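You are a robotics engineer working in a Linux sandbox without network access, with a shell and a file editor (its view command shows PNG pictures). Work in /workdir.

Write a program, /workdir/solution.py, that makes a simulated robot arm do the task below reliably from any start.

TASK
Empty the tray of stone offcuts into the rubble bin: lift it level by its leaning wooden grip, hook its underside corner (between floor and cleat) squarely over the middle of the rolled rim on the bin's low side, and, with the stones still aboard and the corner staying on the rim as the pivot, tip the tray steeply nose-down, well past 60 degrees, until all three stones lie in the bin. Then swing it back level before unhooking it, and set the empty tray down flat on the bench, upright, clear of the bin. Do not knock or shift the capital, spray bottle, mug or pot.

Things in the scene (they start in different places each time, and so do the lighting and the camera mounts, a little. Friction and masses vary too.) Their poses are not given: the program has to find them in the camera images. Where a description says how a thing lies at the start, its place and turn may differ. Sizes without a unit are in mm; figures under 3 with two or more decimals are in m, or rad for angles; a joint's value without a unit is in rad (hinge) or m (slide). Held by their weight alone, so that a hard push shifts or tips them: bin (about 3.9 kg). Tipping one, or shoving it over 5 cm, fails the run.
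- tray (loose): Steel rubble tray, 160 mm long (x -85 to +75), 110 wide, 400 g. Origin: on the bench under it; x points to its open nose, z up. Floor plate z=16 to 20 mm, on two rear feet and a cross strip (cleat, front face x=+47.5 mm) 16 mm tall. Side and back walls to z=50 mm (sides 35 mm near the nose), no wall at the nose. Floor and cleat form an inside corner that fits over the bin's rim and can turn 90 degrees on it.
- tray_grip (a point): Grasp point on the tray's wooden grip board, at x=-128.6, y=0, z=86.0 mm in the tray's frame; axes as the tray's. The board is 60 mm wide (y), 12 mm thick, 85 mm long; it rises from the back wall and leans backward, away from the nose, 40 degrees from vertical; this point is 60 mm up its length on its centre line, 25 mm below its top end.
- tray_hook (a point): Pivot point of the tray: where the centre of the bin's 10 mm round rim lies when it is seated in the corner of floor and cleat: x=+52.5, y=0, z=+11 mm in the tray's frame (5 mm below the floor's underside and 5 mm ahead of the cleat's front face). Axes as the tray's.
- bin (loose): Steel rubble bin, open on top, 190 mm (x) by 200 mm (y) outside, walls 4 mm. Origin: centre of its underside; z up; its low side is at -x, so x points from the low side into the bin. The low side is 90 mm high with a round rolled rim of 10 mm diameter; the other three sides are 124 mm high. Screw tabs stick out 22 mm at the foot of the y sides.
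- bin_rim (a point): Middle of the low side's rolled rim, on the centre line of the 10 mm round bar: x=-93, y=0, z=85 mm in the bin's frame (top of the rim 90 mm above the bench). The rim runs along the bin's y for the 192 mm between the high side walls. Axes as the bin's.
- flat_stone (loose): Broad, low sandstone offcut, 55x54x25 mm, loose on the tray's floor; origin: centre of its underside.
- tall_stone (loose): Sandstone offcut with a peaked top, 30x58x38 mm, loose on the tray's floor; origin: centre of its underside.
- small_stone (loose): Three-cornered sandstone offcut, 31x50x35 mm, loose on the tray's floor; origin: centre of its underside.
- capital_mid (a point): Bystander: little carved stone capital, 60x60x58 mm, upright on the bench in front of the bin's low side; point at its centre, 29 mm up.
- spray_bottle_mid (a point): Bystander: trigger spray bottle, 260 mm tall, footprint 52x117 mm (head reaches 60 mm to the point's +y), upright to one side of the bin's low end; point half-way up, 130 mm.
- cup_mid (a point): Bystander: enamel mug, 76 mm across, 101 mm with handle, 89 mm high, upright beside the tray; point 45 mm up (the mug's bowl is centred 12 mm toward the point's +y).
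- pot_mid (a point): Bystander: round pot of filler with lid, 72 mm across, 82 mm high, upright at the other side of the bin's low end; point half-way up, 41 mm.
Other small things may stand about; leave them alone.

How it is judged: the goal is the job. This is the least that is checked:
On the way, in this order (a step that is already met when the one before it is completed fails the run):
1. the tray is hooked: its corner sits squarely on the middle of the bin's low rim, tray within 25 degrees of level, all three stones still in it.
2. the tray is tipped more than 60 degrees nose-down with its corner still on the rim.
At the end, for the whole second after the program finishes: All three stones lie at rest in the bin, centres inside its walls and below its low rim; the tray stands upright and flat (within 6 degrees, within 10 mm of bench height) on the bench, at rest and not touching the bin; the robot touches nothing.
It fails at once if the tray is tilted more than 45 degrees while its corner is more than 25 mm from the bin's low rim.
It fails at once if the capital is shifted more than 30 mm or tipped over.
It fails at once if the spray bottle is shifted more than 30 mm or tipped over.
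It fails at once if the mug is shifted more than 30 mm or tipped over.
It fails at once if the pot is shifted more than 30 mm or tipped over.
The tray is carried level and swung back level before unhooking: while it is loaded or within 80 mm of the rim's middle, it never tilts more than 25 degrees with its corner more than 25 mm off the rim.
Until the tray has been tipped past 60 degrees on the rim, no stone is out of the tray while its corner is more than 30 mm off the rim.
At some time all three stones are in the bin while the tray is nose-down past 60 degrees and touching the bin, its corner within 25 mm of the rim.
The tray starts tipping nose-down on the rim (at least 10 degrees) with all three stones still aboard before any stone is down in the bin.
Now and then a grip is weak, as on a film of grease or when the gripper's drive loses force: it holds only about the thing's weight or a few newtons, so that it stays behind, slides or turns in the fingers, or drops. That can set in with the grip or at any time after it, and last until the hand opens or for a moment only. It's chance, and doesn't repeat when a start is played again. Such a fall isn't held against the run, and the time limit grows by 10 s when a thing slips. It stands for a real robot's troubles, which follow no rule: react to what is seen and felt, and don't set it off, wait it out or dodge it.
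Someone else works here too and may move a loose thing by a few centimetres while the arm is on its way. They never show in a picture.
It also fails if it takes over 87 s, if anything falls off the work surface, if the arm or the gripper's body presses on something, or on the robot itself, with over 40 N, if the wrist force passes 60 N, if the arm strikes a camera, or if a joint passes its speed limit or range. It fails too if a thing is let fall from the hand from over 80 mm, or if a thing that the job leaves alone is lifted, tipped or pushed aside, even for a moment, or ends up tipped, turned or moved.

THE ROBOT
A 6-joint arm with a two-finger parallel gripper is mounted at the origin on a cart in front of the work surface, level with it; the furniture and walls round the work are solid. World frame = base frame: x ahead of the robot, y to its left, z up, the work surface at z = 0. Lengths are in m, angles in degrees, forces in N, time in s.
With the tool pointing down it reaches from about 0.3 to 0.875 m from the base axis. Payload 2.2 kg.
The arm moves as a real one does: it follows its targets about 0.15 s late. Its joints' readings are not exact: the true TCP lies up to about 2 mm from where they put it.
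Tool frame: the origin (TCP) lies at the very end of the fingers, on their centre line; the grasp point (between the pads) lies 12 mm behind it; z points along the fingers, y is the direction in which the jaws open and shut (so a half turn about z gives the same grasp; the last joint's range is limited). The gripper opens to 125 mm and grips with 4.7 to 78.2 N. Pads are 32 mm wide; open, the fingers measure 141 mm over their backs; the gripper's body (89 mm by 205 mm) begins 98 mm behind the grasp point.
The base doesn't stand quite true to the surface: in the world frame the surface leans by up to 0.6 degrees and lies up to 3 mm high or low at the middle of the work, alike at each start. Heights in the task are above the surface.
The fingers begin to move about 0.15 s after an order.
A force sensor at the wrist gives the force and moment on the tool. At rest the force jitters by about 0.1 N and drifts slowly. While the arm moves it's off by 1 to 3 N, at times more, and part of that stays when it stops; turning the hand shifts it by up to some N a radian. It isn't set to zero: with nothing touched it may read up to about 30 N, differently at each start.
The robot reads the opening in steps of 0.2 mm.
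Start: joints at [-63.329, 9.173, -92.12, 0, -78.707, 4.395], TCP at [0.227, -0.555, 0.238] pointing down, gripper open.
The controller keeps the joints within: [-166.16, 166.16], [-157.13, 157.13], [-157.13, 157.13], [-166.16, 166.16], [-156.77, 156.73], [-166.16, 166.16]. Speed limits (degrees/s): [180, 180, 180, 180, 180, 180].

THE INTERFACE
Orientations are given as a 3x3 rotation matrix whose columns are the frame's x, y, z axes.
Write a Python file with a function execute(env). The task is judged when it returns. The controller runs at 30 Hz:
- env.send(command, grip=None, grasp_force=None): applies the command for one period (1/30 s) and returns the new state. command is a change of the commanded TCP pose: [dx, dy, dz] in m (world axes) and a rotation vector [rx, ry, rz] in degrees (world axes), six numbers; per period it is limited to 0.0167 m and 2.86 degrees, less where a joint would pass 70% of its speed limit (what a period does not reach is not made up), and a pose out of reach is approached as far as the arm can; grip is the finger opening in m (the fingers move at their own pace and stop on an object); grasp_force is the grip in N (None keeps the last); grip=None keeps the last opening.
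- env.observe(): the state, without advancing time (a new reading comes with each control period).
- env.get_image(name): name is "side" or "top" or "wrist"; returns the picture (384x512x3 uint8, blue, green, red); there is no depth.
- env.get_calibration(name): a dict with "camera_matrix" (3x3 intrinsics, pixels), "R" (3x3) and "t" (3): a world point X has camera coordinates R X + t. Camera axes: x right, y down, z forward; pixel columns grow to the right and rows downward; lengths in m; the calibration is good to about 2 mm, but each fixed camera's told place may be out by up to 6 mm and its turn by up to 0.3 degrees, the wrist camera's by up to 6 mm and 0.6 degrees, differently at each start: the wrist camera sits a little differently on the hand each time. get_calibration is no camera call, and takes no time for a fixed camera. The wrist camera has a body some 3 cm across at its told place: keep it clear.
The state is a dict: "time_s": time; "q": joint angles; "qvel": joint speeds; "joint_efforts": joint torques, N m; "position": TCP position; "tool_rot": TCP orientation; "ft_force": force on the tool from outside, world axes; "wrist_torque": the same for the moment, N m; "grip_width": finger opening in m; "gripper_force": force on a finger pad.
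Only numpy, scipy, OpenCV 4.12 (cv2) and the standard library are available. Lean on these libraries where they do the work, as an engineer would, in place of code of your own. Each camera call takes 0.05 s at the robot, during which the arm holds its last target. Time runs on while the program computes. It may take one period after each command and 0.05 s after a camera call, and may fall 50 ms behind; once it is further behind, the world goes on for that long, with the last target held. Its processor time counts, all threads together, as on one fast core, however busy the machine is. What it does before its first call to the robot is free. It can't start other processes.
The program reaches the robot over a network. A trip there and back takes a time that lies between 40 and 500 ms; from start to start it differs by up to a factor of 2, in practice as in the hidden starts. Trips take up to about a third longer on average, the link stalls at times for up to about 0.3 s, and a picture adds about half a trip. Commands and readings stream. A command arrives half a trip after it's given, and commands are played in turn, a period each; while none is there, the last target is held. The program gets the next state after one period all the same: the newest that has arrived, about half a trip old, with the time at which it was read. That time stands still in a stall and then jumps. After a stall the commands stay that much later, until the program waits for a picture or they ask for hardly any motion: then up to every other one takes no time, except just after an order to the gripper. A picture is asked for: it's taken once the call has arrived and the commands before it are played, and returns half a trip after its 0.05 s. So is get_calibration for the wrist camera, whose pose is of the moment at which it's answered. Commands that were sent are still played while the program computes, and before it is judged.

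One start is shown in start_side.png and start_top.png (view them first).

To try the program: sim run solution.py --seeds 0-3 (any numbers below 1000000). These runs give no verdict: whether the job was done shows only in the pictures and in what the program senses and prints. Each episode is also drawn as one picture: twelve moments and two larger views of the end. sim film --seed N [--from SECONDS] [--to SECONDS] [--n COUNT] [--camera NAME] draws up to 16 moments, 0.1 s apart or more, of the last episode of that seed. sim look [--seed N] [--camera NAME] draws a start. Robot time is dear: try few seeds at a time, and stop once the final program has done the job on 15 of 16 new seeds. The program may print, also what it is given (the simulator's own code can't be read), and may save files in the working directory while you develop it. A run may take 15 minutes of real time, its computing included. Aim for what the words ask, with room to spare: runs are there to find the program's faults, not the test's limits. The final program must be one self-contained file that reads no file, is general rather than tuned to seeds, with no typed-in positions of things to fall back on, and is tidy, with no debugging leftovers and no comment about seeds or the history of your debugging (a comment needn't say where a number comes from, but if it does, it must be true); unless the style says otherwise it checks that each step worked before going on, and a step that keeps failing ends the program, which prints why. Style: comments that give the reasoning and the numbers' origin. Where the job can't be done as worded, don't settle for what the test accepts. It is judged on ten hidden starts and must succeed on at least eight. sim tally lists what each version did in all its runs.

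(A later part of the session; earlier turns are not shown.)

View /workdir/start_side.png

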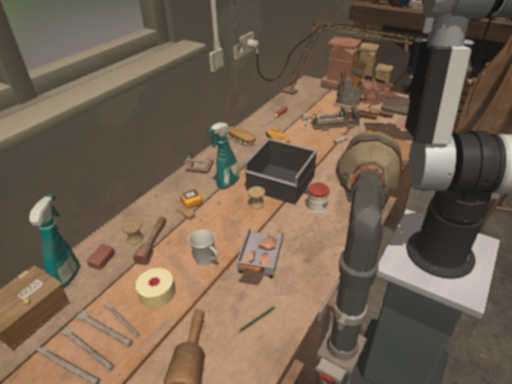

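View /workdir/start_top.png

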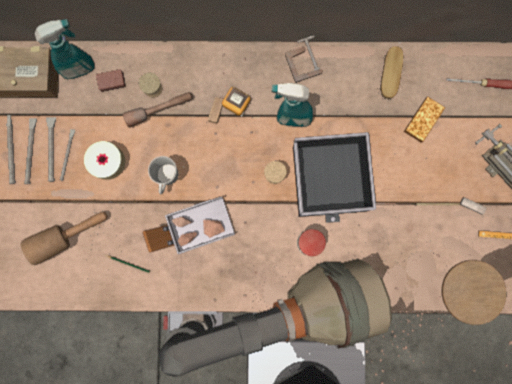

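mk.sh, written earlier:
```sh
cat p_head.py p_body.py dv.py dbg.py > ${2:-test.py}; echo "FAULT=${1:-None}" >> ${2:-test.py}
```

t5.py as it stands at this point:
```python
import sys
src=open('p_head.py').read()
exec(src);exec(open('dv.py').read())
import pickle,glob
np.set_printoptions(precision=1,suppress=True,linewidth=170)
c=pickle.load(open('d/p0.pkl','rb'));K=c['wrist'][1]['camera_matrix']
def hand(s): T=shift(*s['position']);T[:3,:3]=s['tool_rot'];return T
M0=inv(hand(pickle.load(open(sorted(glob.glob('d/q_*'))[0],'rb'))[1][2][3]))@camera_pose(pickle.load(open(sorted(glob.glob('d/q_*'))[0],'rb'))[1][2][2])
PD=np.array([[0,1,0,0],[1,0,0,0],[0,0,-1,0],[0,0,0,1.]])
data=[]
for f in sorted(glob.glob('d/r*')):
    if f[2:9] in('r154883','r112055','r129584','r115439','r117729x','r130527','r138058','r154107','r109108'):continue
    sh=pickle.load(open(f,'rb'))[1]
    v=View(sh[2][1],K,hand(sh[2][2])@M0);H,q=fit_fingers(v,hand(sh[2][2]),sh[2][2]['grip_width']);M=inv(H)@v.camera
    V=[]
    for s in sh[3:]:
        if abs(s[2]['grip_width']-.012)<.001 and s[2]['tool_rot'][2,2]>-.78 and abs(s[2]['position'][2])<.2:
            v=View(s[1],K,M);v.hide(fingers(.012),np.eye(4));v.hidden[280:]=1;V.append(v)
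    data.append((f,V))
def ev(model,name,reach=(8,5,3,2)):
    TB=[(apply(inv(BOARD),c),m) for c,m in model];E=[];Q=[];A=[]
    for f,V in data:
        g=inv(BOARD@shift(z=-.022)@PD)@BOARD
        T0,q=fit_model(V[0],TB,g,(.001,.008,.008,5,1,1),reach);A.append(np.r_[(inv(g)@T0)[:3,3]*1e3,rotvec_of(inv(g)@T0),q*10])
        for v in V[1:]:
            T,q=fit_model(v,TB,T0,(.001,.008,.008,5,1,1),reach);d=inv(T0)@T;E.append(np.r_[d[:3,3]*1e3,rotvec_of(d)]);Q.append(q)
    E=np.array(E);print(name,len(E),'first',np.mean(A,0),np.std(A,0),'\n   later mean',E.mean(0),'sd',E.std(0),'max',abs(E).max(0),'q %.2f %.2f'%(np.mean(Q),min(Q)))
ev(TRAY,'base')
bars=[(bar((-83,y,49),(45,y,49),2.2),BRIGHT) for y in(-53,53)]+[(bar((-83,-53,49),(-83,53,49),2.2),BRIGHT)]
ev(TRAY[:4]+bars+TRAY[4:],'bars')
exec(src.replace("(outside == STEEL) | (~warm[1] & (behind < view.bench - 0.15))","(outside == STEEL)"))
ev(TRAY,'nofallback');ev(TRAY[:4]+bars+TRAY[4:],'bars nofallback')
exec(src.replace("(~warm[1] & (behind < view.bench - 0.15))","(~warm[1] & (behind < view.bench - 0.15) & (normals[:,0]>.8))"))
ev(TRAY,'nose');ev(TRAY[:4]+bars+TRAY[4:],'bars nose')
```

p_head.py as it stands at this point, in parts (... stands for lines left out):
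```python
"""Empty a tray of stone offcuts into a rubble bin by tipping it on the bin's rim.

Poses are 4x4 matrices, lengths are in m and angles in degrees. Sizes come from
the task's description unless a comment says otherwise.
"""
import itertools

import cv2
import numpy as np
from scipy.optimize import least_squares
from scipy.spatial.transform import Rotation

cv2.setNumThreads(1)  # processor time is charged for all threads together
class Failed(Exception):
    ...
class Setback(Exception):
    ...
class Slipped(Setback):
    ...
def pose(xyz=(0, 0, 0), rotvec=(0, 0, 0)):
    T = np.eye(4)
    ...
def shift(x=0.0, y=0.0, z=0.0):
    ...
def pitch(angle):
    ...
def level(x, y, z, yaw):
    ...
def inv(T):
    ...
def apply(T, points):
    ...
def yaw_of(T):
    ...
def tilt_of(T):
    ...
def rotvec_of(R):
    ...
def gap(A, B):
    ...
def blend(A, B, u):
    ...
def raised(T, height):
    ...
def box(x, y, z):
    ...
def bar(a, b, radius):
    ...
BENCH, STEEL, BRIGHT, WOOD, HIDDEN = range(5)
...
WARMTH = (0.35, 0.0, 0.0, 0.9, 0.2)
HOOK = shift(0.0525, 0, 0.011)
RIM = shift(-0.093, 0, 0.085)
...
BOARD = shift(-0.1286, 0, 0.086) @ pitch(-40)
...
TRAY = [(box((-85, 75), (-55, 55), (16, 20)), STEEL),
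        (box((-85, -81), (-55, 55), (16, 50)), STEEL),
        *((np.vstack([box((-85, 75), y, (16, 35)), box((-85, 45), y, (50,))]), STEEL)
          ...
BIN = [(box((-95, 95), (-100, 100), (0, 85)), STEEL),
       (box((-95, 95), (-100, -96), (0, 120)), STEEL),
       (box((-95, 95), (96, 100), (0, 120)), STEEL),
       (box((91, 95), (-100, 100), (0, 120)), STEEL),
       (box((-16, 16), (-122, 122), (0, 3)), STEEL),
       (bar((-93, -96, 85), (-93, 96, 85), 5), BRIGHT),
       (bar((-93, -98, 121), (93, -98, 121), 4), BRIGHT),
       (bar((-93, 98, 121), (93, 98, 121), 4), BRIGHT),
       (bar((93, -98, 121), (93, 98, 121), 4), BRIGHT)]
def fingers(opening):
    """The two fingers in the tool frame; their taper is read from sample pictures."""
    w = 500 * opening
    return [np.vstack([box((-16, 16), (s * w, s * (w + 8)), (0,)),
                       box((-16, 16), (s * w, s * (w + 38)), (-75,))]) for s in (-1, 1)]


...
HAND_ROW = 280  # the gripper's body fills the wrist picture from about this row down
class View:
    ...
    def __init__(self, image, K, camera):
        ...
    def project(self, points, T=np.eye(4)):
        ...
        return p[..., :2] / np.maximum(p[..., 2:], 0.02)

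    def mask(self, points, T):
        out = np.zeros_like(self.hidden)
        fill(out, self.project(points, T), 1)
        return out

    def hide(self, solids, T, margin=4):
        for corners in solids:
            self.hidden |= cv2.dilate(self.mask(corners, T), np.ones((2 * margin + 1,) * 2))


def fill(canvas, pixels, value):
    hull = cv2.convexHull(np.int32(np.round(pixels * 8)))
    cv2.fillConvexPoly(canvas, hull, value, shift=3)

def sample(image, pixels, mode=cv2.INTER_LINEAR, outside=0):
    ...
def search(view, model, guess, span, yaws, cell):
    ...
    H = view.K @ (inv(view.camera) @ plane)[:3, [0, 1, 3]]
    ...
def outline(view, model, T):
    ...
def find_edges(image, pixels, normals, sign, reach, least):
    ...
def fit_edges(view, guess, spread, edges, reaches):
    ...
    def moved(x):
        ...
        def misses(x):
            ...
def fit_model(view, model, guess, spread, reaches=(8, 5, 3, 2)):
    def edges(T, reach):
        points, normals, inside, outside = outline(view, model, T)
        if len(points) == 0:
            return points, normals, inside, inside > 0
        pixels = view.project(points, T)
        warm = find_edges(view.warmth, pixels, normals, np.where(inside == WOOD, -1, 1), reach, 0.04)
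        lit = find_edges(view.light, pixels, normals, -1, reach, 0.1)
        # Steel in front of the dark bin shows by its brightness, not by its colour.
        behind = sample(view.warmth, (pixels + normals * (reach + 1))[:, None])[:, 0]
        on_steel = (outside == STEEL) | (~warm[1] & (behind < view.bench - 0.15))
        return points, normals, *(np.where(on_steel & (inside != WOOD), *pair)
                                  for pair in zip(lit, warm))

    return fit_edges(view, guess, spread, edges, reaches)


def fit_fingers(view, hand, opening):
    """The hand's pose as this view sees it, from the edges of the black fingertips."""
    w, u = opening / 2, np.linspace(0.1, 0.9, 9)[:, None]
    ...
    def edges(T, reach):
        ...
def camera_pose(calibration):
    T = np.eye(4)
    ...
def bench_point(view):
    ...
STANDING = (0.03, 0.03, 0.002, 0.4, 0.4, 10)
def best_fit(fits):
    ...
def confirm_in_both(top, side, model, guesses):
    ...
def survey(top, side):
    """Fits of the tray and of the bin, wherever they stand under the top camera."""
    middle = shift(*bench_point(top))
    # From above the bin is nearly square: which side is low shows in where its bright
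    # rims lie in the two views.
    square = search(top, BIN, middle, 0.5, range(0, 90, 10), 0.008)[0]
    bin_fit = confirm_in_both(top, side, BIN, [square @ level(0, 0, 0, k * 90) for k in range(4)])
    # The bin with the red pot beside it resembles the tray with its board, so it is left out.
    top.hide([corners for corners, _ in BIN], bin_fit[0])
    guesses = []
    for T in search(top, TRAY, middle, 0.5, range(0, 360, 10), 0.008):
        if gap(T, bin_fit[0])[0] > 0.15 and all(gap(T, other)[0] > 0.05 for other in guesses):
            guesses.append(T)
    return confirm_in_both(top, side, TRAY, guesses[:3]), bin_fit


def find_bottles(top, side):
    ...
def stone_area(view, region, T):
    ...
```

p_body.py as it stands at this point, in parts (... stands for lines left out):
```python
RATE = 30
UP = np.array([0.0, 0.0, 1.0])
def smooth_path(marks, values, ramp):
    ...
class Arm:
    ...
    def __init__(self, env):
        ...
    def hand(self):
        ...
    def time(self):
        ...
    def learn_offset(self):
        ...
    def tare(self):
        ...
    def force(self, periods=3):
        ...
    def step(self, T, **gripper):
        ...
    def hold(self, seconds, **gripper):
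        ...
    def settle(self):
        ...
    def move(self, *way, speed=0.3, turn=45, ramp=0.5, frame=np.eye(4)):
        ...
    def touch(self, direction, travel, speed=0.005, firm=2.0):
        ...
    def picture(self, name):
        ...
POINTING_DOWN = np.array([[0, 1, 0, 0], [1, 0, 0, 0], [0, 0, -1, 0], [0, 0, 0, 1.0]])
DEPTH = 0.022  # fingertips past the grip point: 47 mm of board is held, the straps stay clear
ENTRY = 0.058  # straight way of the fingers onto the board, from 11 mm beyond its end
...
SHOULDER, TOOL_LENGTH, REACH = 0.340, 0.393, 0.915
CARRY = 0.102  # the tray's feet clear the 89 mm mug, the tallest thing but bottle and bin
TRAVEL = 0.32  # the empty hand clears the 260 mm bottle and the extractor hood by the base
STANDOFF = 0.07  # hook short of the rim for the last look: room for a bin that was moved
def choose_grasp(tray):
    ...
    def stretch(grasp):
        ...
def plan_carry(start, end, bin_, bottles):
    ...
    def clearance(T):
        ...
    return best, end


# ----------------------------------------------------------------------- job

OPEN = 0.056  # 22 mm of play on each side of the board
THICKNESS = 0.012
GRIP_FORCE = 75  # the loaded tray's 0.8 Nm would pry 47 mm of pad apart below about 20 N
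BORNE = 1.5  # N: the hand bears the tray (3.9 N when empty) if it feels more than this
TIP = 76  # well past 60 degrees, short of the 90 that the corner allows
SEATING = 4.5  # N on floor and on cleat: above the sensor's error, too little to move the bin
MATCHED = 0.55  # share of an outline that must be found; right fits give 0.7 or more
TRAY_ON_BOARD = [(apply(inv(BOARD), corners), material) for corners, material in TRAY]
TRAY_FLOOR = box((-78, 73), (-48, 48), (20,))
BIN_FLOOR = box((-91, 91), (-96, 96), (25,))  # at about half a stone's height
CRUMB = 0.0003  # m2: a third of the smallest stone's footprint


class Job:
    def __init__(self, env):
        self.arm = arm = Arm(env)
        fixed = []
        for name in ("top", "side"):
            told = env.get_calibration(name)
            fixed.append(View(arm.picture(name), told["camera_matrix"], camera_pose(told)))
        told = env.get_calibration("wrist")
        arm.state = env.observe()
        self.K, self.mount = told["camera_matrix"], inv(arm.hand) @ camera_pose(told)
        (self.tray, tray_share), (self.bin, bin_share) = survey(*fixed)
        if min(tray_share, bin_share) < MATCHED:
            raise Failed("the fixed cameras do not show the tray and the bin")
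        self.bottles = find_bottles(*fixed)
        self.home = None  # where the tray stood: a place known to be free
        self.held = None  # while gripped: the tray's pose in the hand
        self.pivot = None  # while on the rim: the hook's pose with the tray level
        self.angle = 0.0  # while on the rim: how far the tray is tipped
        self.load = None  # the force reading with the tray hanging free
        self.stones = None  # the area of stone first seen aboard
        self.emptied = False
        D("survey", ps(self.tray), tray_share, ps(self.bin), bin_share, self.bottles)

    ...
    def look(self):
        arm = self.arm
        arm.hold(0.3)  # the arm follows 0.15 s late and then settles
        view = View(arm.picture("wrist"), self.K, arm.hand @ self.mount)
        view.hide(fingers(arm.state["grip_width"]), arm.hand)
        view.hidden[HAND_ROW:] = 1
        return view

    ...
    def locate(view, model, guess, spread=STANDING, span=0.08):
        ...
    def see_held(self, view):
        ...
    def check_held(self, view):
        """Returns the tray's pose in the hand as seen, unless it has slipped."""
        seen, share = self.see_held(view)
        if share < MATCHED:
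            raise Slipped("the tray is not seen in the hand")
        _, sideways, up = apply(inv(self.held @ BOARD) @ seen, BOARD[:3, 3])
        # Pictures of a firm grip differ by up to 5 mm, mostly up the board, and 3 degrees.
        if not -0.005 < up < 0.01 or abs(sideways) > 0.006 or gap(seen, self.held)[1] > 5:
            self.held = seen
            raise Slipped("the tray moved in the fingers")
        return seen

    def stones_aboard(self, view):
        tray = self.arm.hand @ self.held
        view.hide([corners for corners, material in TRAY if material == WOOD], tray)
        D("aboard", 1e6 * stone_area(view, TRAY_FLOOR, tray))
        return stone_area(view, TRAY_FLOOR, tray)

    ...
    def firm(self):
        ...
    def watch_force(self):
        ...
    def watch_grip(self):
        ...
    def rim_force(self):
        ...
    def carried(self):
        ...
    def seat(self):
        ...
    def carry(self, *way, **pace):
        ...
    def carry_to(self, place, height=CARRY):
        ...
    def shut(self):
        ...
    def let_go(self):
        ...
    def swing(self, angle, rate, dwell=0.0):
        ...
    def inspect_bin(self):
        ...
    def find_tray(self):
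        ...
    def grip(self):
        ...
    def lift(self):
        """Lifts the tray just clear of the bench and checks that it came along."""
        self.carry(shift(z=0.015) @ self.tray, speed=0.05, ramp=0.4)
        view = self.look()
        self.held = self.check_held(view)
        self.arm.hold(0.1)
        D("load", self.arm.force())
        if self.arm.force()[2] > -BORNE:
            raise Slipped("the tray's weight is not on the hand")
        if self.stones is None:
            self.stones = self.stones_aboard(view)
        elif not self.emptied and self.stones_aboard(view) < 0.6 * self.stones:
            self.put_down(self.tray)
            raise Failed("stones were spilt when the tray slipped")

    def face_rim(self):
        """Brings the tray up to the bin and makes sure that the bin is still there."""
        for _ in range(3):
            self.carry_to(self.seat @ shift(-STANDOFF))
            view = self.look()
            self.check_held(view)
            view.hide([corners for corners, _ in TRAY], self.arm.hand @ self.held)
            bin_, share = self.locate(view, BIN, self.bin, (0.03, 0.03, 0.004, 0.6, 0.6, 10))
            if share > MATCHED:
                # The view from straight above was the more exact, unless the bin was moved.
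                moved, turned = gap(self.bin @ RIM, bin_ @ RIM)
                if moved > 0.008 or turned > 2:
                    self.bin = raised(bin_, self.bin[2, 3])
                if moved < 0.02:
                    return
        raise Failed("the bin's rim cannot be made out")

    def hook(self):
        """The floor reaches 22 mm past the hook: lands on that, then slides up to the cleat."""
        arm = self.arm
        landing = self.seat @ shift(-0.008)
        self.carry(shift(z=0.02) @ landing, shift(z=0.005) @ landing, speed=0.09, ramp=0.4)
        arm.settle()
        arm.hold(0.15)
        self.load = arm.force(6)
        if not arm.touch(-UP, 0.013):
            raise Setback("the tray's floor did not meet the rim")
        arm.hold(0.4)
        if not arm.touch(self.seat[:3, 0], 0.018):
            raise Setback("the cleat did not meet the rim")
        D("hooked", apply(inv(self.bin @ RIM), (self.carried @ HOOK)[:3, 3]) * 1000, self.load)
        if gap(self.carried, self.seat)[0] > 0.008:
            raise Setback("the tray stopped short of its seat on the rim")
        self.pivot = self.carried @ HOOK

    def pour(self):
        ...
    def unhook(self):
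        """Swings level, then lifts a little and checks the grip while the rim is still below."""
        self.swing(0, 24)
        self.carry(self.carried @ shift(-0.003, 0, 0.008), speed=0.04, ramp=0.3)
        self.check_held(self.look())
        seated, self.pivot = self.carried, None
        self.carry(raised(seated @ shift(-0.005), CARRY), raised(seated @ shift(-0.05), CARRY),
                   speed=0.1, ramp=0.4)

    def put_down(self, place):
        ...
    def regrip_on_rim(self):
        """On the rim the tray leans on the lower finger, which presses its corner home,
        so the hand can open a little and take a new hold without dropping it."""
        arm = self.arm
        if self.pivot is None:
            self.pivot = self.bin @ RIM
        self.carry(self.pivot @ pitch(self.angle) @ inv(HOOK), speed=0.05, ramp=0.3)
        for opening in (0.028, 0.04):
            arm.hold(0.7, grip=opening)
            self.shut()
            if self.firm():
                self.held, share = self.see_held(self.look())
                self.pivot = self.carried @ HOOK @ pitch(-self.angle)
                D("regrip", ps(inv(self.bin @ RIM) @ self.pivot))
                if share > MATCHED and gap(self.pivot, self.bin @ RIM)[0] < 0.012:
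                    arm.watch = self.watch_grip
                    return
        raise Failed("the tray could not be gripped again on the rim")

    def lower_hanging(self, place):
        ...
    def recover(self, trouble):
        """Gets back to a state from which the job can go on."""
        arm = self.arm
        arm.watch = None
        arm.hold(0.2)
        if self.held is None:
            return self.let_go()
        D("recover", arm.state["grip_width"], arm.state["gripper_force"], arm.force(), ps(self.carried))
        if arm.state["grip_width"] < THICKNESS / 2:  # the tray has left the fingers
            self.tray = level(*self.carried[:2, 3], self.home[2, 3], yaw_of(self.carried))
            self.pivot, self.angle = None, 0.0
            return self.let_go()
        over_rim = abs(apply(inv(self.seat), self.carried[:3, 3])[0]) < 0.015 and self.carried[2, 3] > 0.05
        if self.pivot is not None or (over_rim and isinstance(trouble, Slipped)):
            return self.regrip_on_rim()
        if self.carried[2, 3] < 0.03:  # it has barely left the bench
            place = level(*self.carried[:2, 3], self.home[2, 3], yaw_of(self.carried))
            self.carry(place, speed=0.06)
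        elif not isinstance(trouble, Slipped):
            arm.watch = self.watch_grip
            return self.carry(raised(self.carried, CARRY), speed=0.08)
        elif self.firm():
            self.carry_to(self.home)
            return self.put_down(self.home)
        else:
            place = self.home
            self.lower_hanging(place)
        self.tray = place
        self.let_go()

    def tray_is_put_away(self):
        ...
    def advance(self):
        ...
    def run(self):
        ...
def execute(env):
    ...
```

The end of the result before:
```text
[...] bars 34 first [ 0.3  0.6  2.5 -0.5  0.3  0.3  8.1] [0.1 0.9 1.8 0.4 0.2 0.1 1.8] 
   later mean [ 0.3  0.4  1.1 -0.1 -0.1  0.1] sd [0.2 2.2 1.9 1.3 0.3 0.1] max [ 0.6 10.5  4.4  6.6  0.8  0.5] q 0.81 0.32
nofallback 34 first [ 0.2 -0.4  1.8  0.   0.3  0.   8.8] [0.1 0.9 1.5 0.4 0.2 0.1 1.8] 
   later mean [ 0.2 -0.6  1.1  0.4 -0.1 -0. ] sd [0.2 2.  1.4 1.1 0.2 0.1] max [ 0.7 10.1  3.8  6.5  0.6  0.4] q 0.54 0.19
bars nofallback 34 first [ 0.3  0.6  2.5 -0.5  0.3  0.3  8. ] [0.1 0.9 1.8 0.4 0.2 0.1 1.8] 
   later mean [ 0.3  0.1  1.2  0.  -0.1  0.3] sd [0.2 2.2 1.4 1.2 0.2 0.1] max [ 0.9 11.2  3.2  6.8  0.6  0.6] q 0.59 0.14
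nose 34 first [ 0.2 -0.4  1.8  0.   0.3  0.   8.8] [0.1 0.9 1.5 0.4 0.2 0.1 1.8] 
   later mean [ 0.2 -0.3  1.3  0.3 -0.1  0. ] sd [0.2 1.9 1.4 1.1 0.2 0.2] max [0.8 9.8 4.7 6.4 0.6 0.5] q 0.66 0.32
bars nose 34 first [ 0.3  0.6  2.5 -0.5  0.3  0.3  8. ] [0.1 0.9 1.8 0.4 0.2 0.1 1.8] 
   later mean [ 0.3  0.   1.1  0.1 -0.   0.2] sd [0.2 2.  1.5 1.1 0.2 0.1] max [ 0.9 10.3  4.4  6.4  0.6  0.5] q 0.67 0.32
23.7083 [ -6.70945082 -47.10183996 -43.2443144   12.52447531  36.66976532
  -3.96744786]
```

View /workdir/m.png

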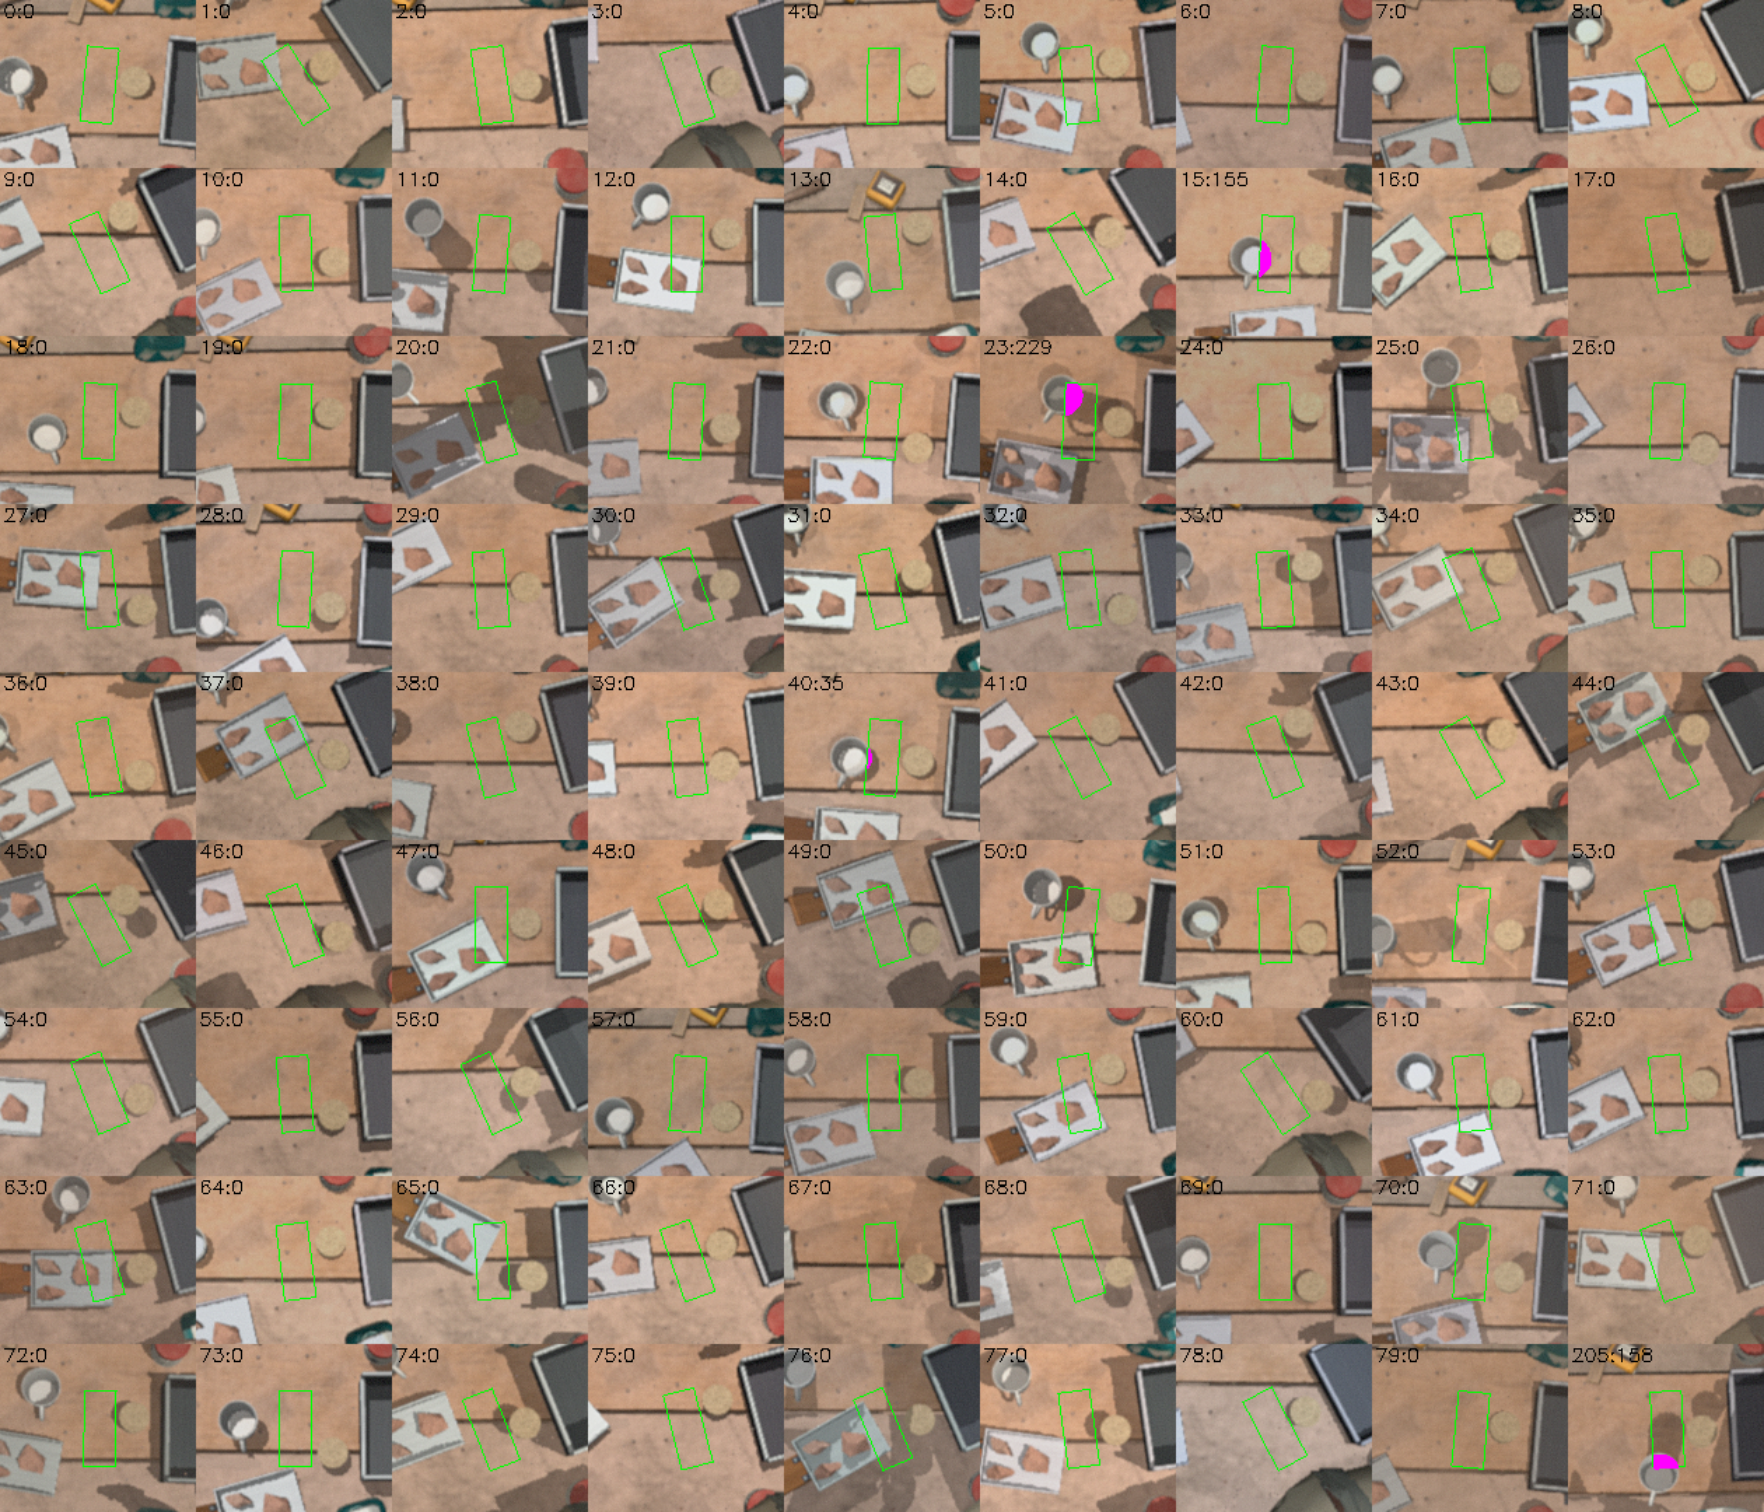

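```bash
cd /workdir; python3 - <<'E'
s=open('t5.py').read()
s=s[:s.index("ev(TRAY,'base')")]
s=s.replace("    V=[]\n","    V=[];b=survey(*[View(s[1],s[3]['camera_matrix'],camera_pose(s[3])) for s in sh[:2]])[1][0]\n").replace("V.append(v)","V.append(v);v.b=inv(hand(s[2]))@b")
s=s.replace("        for v in V[1:]:","        if q<.7: print('skip',f);A.pop();continue\n        for v in V[1:]:")
s+='''
ev(TRAY,'base')
exec(src.replace("(~warm[1] & (behind < view.bench - 0.15))","(~warm[1] & (behind < view.bench - 0.15) & (normals[:,0]>.8))"))
ev(TRAY,'nose')
exec(src.replace("(outside == STEEL) | (~warm[1] & (behind < view.bench - 0.15))","(outside == STEEL)"))
ev(TRAY,'nofall')
for f,V in data:
    for v in V: v.hide([c for c,_ in BIN],v.b)
ev(TRAY,'hidebin')
'''
open('t5.py','w').write(s)
E
OMP_NUM_THREADS=1 OPENBLAS_NUM_THREADS=1 python3 t5.py
```

```text
skip d/r133532.pkl
base 32 first [ 0.1 -0.4  2.1 -0.1  0.3  0.1  9.5] [0.1 0.9 1.1 0.3 0.1 0.1 0.2] 
   later mean [ 0.1  1.   1.5 -0.5 -0.1 -0. ] sd [0.2 1.4 1.7 0.9 0.2 0.1] max [0.6 3.3 4.5 2.3 0.8 0.4] q 0.92 0.78
skip d/r133532.pkl
nose 32 first [ 0.1 -0.4  2.1 -0.1  0.3  0.   9.3] [0.1 0.9 1.2 0.3 0.1 0.1 0.3] 
   later mean [ 0.2  0.1  1.4  0.1 -0.1  0. ] sd [0.2 0.7 1.4 0.3 0.2 0.1] max [0.8 1.6 4.7 0.7 0.6 0.3] q 0.68 0.53
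skip d/r133532.pkl
nofall 32 first [ 0.1 -0.4  2.1 -0.1  0.3  0.   9.3] [0.1 0.9 1.2 0.3 0.1 0.1 0.3] 
   later mean [ 0.2 -0.1  1.2  0.2 -0.1 -0.1] sd [0.2 0.8 1.4 0.3 0.2 0.1] max [0.7 1.6 3.8 1.  0.6 0.3] q 0.55 0.37
skip d/r133532.pkl
hidebin 32 first [ 0.1 -0.4  2.1 -0.1  0.3  0.   9.3] [0.1 0.9 1.2 0.3 0.1 0.1 0.3] 
   later mean [ 0.2 -0.5 -0.1  0.3 -0.  -0.1] sd [0.2 0.7 0.7 0.4 0.2 0.1] max [0.6 2.  2.1 1.1 0.6 0.3] q 0.91 0.73
```

```bash
cd /workdir; python3 - <<'E'
def rep(a,b):
    global s
    assert s.count(a)==1,(a,s.count(a))
    s=s.replace(a,b)
s=open('p_head.py').read()
a=s.index("        # Steel in front of the dark bin");b=s.index("    return fit_edges(view, guess, spread, edges, reaches)")
s=s[:a]+'''        # A bright rim against the bin's dark walls shows by brightness, all else by colour.
        beading = (inside == BRIGHT) & (outside == STEEL)
        return points, normals, np.where(beading, lit[0], warm[0]), np.where(beading, lit[1], warm[1])

'''+s[b:]
rep('''    def hide(self, solids, T, margin=4):
        for corners in solids:
            self.hidden |= cv2.dilate(self.mask(corners, T), np.ones((2 * margin + 1,) * 2))
''','''    def without(self, model, T):
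        """This view with a thing, and 4 pixels round it, hidden as well."""
        covered = np.bitwise_or.reduce([self.mask(corners, T) for corners, _ in model])
        view = copy.copy(self)
        view.hidden = self.hidden | cv2.dilate(covered, np.ones((9, 9)))
        return view
''')
rep("import itertools\n","import copy\nimport itertools\n")
rep('''    return [np.vstack([box((-16, 16), (s * w, s * (w + 8)), (0,)),
                       box((-16, 16), (s * w, s * (w + 38)), (-75,))]) for s in (-1, 1)]''','''    return [(np.vstack([box((-16, 16), (s * w, s * (w + 8)), (0,)),
                        box((-16, 16), (s * w, s * (w + 38)), (-75,))]), HIDDEN) for s in (-1, 1)]''')
rep("    top.hide([corners for corners, _ in BIN], bin_fit[0])\n","    top = top.without(BIN, bin_fit[0])\n")
s+='''

def grey_thing_in(view, region, T):
    """Whether something greyer than the bench shows in a region, given in the frame T."""
    grey = view.mask(region, T) & (view.hidden == 0) & (view.warmth < view.bench - 0.08)
    return cv2.morphologyEx(grey, cv2.MORPH_OPEN, np.ones((3, 3))).any()
'''
open('p_head.py','w').write(s)
s=open('p_body.py').read()
rep("        view.hide(fingers(arm.state[\"grip_width\"]), arm.hand)\n        view.hidden[HAND_ROW:] = 1\n        return view\n","        view.hidden[HAND_ROW:] = 1\n        return view.without(fingers(arm.state[\"grip_width\"]), arm.hand)\n")
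rep("        fits = []\n        for slide","        view = view.without(BIN, self.bin)  # steel against steel gives no sure edge\n        fits = []\n        for slide")
rep("        view.hide([corners for corners, material in TRAY if material == WOOD], tray)\n","        view = view.without([solid for solid in TRAY if solid[1] == WOOD], tray)\n")
rep("            view.hide([corners for corners, _ in TRAY], self.arm.hand @ self.held)\n","            view = view.without(TRAY, self.arm.hand @ self.held)\n")
rep("        # Pictures of a firm grip differ by up to 5 mm, mostly up the board, and 3 degrees.\n        if not -0.005 < up < 0.01 or","        # For a firm grip, pictures give up to 4 mm up the board and 2 mm in other directions.\n        if not -0.005 < up < 0.008 or")
rep("GRIP_FORCE = 75","GRIP_FORCE = 60")
rep("        self.bottles = find_bottles(*fixed)\n","        self.bottles = find_bottles(*fixed)\n        self.bench = fixed[0].without(TRAY, self.tray).without(BIN, self.bin)\n")
rep("        self.load = None  #","        self.slope = 0.0  # how far it is tipped for hooking and unhooking\n        self.load = None  #")
rep("BIN_FLOOR =","""UNDER_TAIL = box((-112, 10), (-78, 78), (0, 15))  # the tray's underside, with 25 mm to spare
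# Hooked level, the rear feet hang 74 mm up, lower than the mug's 89. They lie 130 mm
# behind the hook, so this slope lifts them to 97 mm.
OVER_MUG = 10
BIN_FLOOR =""")
rep('''        landing = self.seat @ shift(-0.008)
        self.carry(shift(z=0.02) @ landing, shift(z=0.005) @ landing, speed=0.09, ramp=0.4)
''','''        self.slope = OVER_MUG if grey_thing_in(self.bench, UNDER_TAIL, self.seat) else 0.0
        seat = self.bin @ RIM @ pitch(self.slope) @ inv(HOOK)
        self.carry(raised(self.seat @ shift(-0.008), CARRY), seat @ shift(-0.008, 0, 0.005),
                   speed=0.09, turn=12, ramp=0.4)
''')
rep("        if not arm.touch(-UP, 0.013):","        if not arm.touch(-seat[:3, 2], 0.013):")
rep("        self.load = arm.force(6)\n","        self.load = arm.force(6)\n        if self.load[2] > 0:\n            raise Setback(\"the tray came to rest above the rim\")\n")
rep("arm.touch(self.seat[:3, 0], 0.018)","arm.touch(seat[:3, 0], 0.018)")
rep("        if gap(self.carried, self.seat)[0] > 0.008:","        if gap(self.carried, seat)[0] > 0.008:")
rep("* 1000, self.load)","* 1000, self.load, self.slope)")
rep("        self.pivot = self.carried @ HOOK\n\n","        self.pivot, self.angle = self.carried @ HOOK @ pitch(-self.slope), self.slope\n\n")
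rep("        self.swing(0, 24)","        self.swing(self.slope, 24)")
rep('''        seated, self.pivot = self.carried, None
        self.carry(raised(seated @ shift(-0.005), CARRY), raised(seated @ shift(-0.05), CARRY),
                   speed=0.1, ramp=0.4)
''','''        self.pivot = None
        self.carry(*(raised(self.seat @ shift(-back), CARRY) for back in (0.009, 0.055)),
                   speed=0.1, turn=20, ramp=0.4)
''')
rep("            self.pivot = self.bin @ RIM\n","            self.pivot, self.angle = self.bin @ RIM, self.slope\n")
rep("            self.pivot, self.angle = None, 0.0\n","            self.pivot = None\n")
rep("abs(apply(inv(self.seat), self.carried[:3, 3])[0]) < 0.015 and self.carried[2, 3] > 0.05","np.hypot(*(self.carried - self.seat)[:2, 3]) < 0.015")
# the load must be known even if the hook was reached through a regrip
rep('''        D("load", self.arm.force())
        if self.arm.force()[2] > -BORNE:''','''        self.load = self.arm.force()
        D("load", self.load)
        if self.load[2] > -BORNE:''')
rep('''        self.load = arm.force(6)
        if self.load[2] > 0:
            raise Setback("the tray came to rest above the rim")
''','''        if np.linalg.norm(arm.force(6) - self.load) > 8:
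            raise Setback("the tray came to rest above the rim")
''')
open('p_body.py','w').write(s)
E
sh mk.sh; sh mk.sh None f1.py; cat >> f1.py <<'E'
_ib=Job.inspect_bin
def ib(self):
    _ib(self); self.tray=self.tray@level(-.03,.03,0,12); self.bin=self.bin@level(.025,-.03,0,8)
Job.inspect_bin=ib
E
sh mk.sh None f2.py; cat >> f2.py <<'E'
_step=Arm.step; _S={}
_fr=Job.face_rim
def fr(self): _S.setdefault('t',self.arm.time+0.9); _fr(self)
Job.face_rim=fr
def step(self,T,**k):
    if 't' in _S and self.time>_S['t'] and _S.get('n',0)<9:
        _S['n']=_S.get('n',0)+1; k={'grip':0.03 if _S['n']<9 else 0.0}
        w,self.watch=self.watch,None; _step(self,T,**k); self.watch=w; return
    _step(self,T,**k)
Arm.step=step
E
sim run f1.py --seeds 207 > o1.txt & sim run f2.py --seeds 208 > o2.txt & sim run test.py --seeds 205,23 >o3.txt; wait; cat o[123].txt | grep -v -e via -e fingers\ \\[ -e survey
```

```text
seed 207: ran (75.01 s, 1.18 s of it while the program computed)
  peaks (forces smoothed over 0.04 s; joint_speed as a share of its limit): {'wrist_N': 12.02, 'joint_speed': 0.32}
  printed:
    4.7 bin [553.3 -91.2 -1.8 | 0.1 0.0 -73.0] 1.00
    8.3 tray [474.7 349.9 -1.3 | -0.0 0.3 -83.0] 0.86
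    10.8 tray [471.9 349.3 -1.3 | 0.0 0.3 -83.6] 0.83
    13.3 held [-2.3 -2.4 0.9 | -0.3 0.4 -0.3] 0.81
    13.4 load [ 0.14  0.01 -6.15]
    17.2 held [0.4 -0.5 -0.1 | -0.7 -0.1 -0.6] 0.84
    17.3 bin [554.3 -92.4 -3.6 | 0.2 0.6 -72.7] 0.98
    19.1 held [13.1 -1.3 -18.4 | -0.7 0.5 -0.3] 0.81
    19.0 s: the tray moved in the fingers.
    19.3 recover 0.01 59.99 [ 0.08  0.02 -5.96] [492.7 100.3 83.6 | -0.7 0.5 -72.9]
    23.9 held [-5.3 0.6 10.8 | -0.2 -1.1 0.3] 0.78
    23.8 s: the tray moved in the fingers.
    24.1 recover 0.01 59.99 [ 0.11 -0.02 -5.73] [472.0 354.6 29.5 | -0.2 -1.1 -83.3]
    28.8 tray [472.9 362.7 -1.6 | 0.1 0.1 -82.8] 0.77
    31.2 tray [471.7 360.5 -1.6 | 0.0 0.3 -82.8] 0.83
    34.1 held [-3.0 0.1 1.7 | 0.1 0.4 0.0] 0.83
    34.3 load [ 0.25 -0.14 -5.95]
    37.9 held [0.4 0.2 -0.0 | 0.0 -0.1 0.0] 0.83
    37.9 bin [553.7 -92.2 -3.7 | 0.3 0.5 -72.9] 0.98
    44.5 hooked [-0.7   0.   -1.24] [ 0.25 -0.14 -5.95] 0.00
    45.4   swing 10 [0.21 2.23] [-0.03  0.    0.79]
    46.4   swing 27 [6.38 2.34] [0.73 0.   0.11]
    47.4   swing 44 [6.3  1.47] [0.34 0.   0.4 ]
    48.4   swing 61 [ 4.45 -1.13] [-0.14  0.   -0.4 ]
    49.4   swing 76 [11.72 -0.85] [-1.28  0.   -0.06]
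    50.4   swing 76 [ 9.61 -1.82] [-2.8   0.    1.18]
    51.3 aboard 0.00
    51.3 in bin 5965.74 [ 4.74 -1.07]
    51.9   swing 70 [-0.07  0.05] [-0.68  0.   -0.22]
    52.9   swing 46 [0.1 1.1] [-1.5   0.   -1.18]
    53.9   swing 22 [-0.75  3.22] [-1.56  0.   -2.17]
    54.9   swing 1 [-0.07  4.09] [-1.16  0.   -2.87]
    56.6 held [12.2 -0.7 -17.7 | -0.6 0.6 -0.2] 0.82
    56.6 s: the tray moved in the fingers.
    56.9 recover 0.01 60.00 [ 0.13 -0.07 -3.96] [511.6 41.9 59.6 | -0.6 0.6 -72.9]
    60.3 held [2.7 1.3 -0.3 | 1.2 -0.5 0.5] 0.82
    60.3 regrip [-2.0 1.5 -2.8 | 1.2 -0.5 0.5]
    60.9   swing 0 [ 7.44 12.6 ] [-0.39  0.    1.2 ]
    62.4 held [-1.6 0.7 0.1 | 0.4 0.4 0.3] 0.84
    67.9 held [-2.1 -0.8 -0.9 | -0.4 0.9 -0.1] 0.93
    69.9 down [471.9 349.3 5.1 | -0.0 -0.0 -83.6]
    73.5 tray [473.3 344.6 -2.8 | 0.0 0.4 -83.7] 0.75
    Done: the tray is emptied into the bin and stands on the bench.
    log r148472
seed 207 drawn, picture: /workdir/pics/film_28_207.png
1 run
seed 208: ran (63.56 s, 0.85 s of it while the program computed)
  peaks (forces smoothed over 0.04 s; joint_speed as a share of its limit): {'wrist_N': 10.3, 'joint_speed': 0.33}
  printed:
    4.8 bin [594.2 -72.6 -1.4 | 0.0 -0.0 -74.1] 1.00
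    8.2 tray [493.9 322.5 -0.0 | -0.0 0.2 -39.2] 0.92
    10.5 tray [493.7 322.7 0.0 | 0.1 0.1 -39.2] 0.94
    12.8 held [-1.4 0.4 0.7 | 0.2 0.3 0.0] 0.93
    12.9 load [ 0.1   0.04 -6.39]
    14.3 s: the fingers lost their hold on the board.
    14.5 recover 0.03 0.00 [-0.56 -0.05  0.62] [509.0 251.9 102.0 | 0.0 0.0 -52.5]
    24.9 tray [492.5 279.8 -0.5 | 0.0 0.3 -37.5] 0.92
    27.3 tray [492.6 280.3 -0.5 | 0.1 0.1 -37.5] 0.95
    29.6 held [-0.2 2.1 -1.0 | 0.6 0.4 0.4] 0.97
    29.8 load [ 0.19  0.2  -4.61]
    32.8 held [-0.0 0.1 -0.2 | -0.1 0.1 -0.2] 0.95
    32.9 bin [595.0 -76.0 -0.9 | 0.1 0.1 -73.9] 0.97
    39.3 hooked [ 0.15 -0.   -0.39] [ 0.19  0.2  -4.61] 0.00
    39.6   swing 0 [5.87 6.22] [-0.05  0.    0.35]
    40.6   swing 16 [-0.66  0.59] [0.7  0.   0.43]
    41.6   swing 33 [5.76 2.42] [1.04 0.   0.04]
    42.6   swing 50 [ 3.92 -1.68] [ 0.68  0.   -0.12]
    43.6   swing 67 [ 8.03 -0.5 ] [-0.15  0.   -0.9 ]
    44.6   swing 76 [11.49 -1.11] [-1.5   0.    0.25]
    46.0 aboard 0.00
    46.0 in bin 1926.13 [ 2.92 -0.68]
    47.0   swing 62 [-0.96  1.01] [-0.9   0.   -0.91]
    48.0   swing 38 [-1.25  2.85] [-1.17  0.   -1.99]
    49.0   swing 14 [-1.37  3.35] [-0.76  0.   -2.86]
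    51.2 held [0.3 1.1 -0.0 | 0.6 0.0 0.4] 1.00
    56.2 held [-1.4 0.5 1.7 | 0.3 0.1 0.0] 0.98
    58.6 down [493.7 322.7 3.7 | -0.0 0.0 -39.2]
    62.1 tray [496.7 321.4 0.2 | -0.0 0.1 -39.3] 0.88
    Stopped: the tray is empty, but not all the stones are seen in the bin.
    log r131358
seed 208 drawn, picture: /workdir/pics/film_31_208.png
1 run
seed 205: ran (48.06 s, 0.67 s of it while the program computed)
  peaks (forces smoothed over 0.04 s; joint_speed as a share of its limit): {'wrist_N': 11.01, 'joint_speed': 0.26}
  printed:
    4.6 bin [659.9 -104.7 -1.6 | 0.2 -0.1 -88.4] 1.00
    7.9 tray [411.2 191.9 -0.4 | -0.0 0.2 -102.8] 0.79
    10.3 tray [410.3 191.7 -0.4 | 0.0 0.2 -102.6] 0.89
    12.7 held [-1.5 -1.2 0.7 | -0.1 0.3 -0.1] 0.91
    12.8 load [ 0.14 -0.12 -6.57]
    16.6 held [0.1 -0.0 -0.0 | 0.0 -0.0 0.1] 0.85
    16.8 bin [659.5 -106.4 -1.1 | 0.1 0.2 -88.4] 0.97
    23.6 hooked [-0.92 -0.    0.28] [ 0.14 -0.12 -6.57] 10
    23.9   swing 11 [8.58 6.85] [-0.12  0.    0.43]
    24.9   swing 26 [0.51 0.31] [0.4  0.   0.48]
    25.9   swing 43 [6.13 2.05] [ 1.    0.   -0.49]
    26.9   swing 60 [ 5.63 -0.4 ] [0.42 0.   0.25]
    27.9   swing 76 [ 6.23 -0.24] [-0.43  0.    0.02]
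    28.9   swing 76 [3.81 0.05] [-1.27  0.   -0.14]
    29.8 aboard 0.00
    29.8 in bin 6815.03 [3.07 0.33]
    30.4   swing 70 [2.51 0.99] [-0.74  0.   -0.04]
    31.4   swing 46 [-0.31  3.66] [-1.36  0.   -0.51]
    32.4   swing 22 [-0.37  4.13] [-1.08  0.   -1.2 ]
    34.6 held [0.1 0.1 -0.1 | 0.3 0.0 0.2] 0.86
    40.5 held [-1.0 -0.0 1.1 | 0.2 0.1 -0.0] 0.96
    43.0 down [410.3 191.7 2.4 | 0.0 0.0 -102.6]
    46.6 tray [410.4 188.6 -1.2 | -0.0 0.2 -102.5] 0.83
    Done: the tray is emptied into the bin and stands on the bench.
    log r154107
seed 23: ran (67.28 s, 0.78 s of it while the program computed)
  peaks (forces smoothed over 0.04 s; joint_speed as a share of its limit): {'wrist_N': 8.93, 'joint_speed': 0.28}
  printed:
    4.2 bin [576.3 -77.4 -1.5 | 0.0 -0.0 -91.4] 1.00
    7.1 tray [477.5 232.6 0.4 | -0.0 0.1 -99.6] 0.83
    9.5 tray [477.4 232.7 0.4 | -0.0 0.2 -99.7] 0.89
    11.8 held [-1.4 -0.6 0.8 | -0.6 0.3 -0.6] 0.91
    11.9 load [ 0.15 -0.18 -6.  ]
    14.7 held [13.6 -0.9 -18.5 | 0.8 0.5 0.7] 0.37
    14.7 bin [575.8 -78.8 -0.5 | -0.0 0.1 -91.7] 0.98
    21.0 hooked [-1.25 -0.    1.06] [ 0.15 -0.18 -6.  ] 10
    21.1   swing 10 [5.2  5.69] [0.03 0.   0.05]
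    22.1   swing 22 [0.68 1.19] [0.47 0.   0.52]
    23.1   swing 39 [3.28 2.29] [ 1.12  0.   -0.39]
    24.1   swing 56 [6.93 1.42] [ 1.1   0.   -0.91]
    25.1   swing 73 [ 6.07 -0.2 ] [ 0.46  0.   -0.98]
    26.1   swing 76 [8.44 1.23] [-0.2   0.   -0.21]
    27.1 aboard 0.00
    27.1 in bin 5745.68 [5.96 1.44]
    27.4   swing 75 [2.7  0.75] [-0.44  0.    0.12]
    28.4   swing 53 [-1.02  2.62] [-1.26  0.   -0.77]
    29.4   swing 29 [-0.28  5.05] [-1.16  0.   -1.58]
    30.4   swing 10 [-0.61  6.72] [-0.42  0.   -1.79]
    31.8 held [12.8 -2.8 -18.7 | -1.0 0.7 -0.5] 0.82
    31.8 s: the tray moved in the fingers.
    32.0 recover 0.01 60.00 [ 0.03 -0.37 -4.07] [576.9 63.4 68.9 | -1.1 10.7 -91.9]
    35.3 held [1.3 0.9 -0.2 | 0.3 -0.2 -0.1] 0.81
    35.3 regrip [-0.7 0.7 -0.8 | 0.3 -0.2 -0.2]
    37.3 held [5.4 -1.1 -9.2 | -0.5 0.6 -0.2] 0.84
    37.3 s: the tray moved in the fingers.
    37.5 recover 0.01 59.88 [ 0.05 -0.39 -3.97] [579.6 67.9 80.5 | -0.2 10.4 -91.7]
    40.3 held [0.5 0.1 -0.2 | 0.1 -0.0 -0.1] 0.82
    40.3 regrip [-0.4 0.7 0.3 | 0.4 -0.2 -0.3]
    40.9   swing 10 [6.08 6.22] [0.   0.   0.63]
    42.2 held [11.9 -2.5 -18.8 | -0.9 0.9 -0.5] 0.81
    42.2 s: the tray moved in the fingers.
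    42.5 recover 0.01 60.02 [-0.07 -0.19 -3.93] [578.2 62.6 70.5 | -0.5 10.7 -92.1]
    45.9 held [19.1 -3.7 -28.2 | -1.6 1.1 -1.0] 0.79
    45.9 regrip [13.7 -3.4 -31.0 | -1.3 0.9 -1.0]
    48.0 held [0.8 -0.7 -0.1 | -0.1 -0.1 -0.2] 0.84
    48.0 regrip [0.4 -0.2 1.0 | 0.3 -0.3 -0.5]
    50.0 held [11.6 -2.3 -18.8 | -1.0 1.0 -0.5] 0.86
    50.0 s: the tray moved in the fingers.
    50.2 recover 0.01 60.01 [-0.07 -0.29 -4.09] [577.7 62.4 71.7 | -0.8 10.7 -92.4]
    53.5 held [-0.3 -0.5 -0.1 | -0.2 0.1 -0.2] 0.82
    53.5 regrip [-0.2 -0.9 2.2 | 0.1 -0.2 -0.7]
    53.7   swing 10 [6.67 4.89] [-0.03  0.    0.1 ]
    55.5 held [12.6 -2.4 -18.8 | -1.0 0.8 -0.5] 0.84
    55.5 s: the tray moved in the fingers.
    55.7 recover 0.01 59.95 [ 0.21 -0.29 -4.05] [577.0 62.0 72.1 | -1.0 10.6 -92.6]
    59.0 held [6.2 -0.8 -9.4 | 0.5 0.5 0.4] 0.82
    59.0 regrip [4.2 -1.5 -8.0 | 0.6 0.3 -0.4]
    59.3   swing 10 [6.51 5.07] [-0.06  0.    0.27]
    61.0 held [-0.5 0.3 -0.2 | 0.4 0.3 0.1] 0.81
    65.9 held [-5.2 -0.3 7.4 | -0.9 -0.3 -0.8] 0.91
    65.9 s: the tray moved in the fingers.
    Stopped: too many setbacks, the last being that the tray moved in the fingers.
    log r100068
seed 23 drawn, picture: /workdir/pics/film_30_23.png
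seed 205 drawn, picture: /workdir/pics/film_30_205.png
2 run
```

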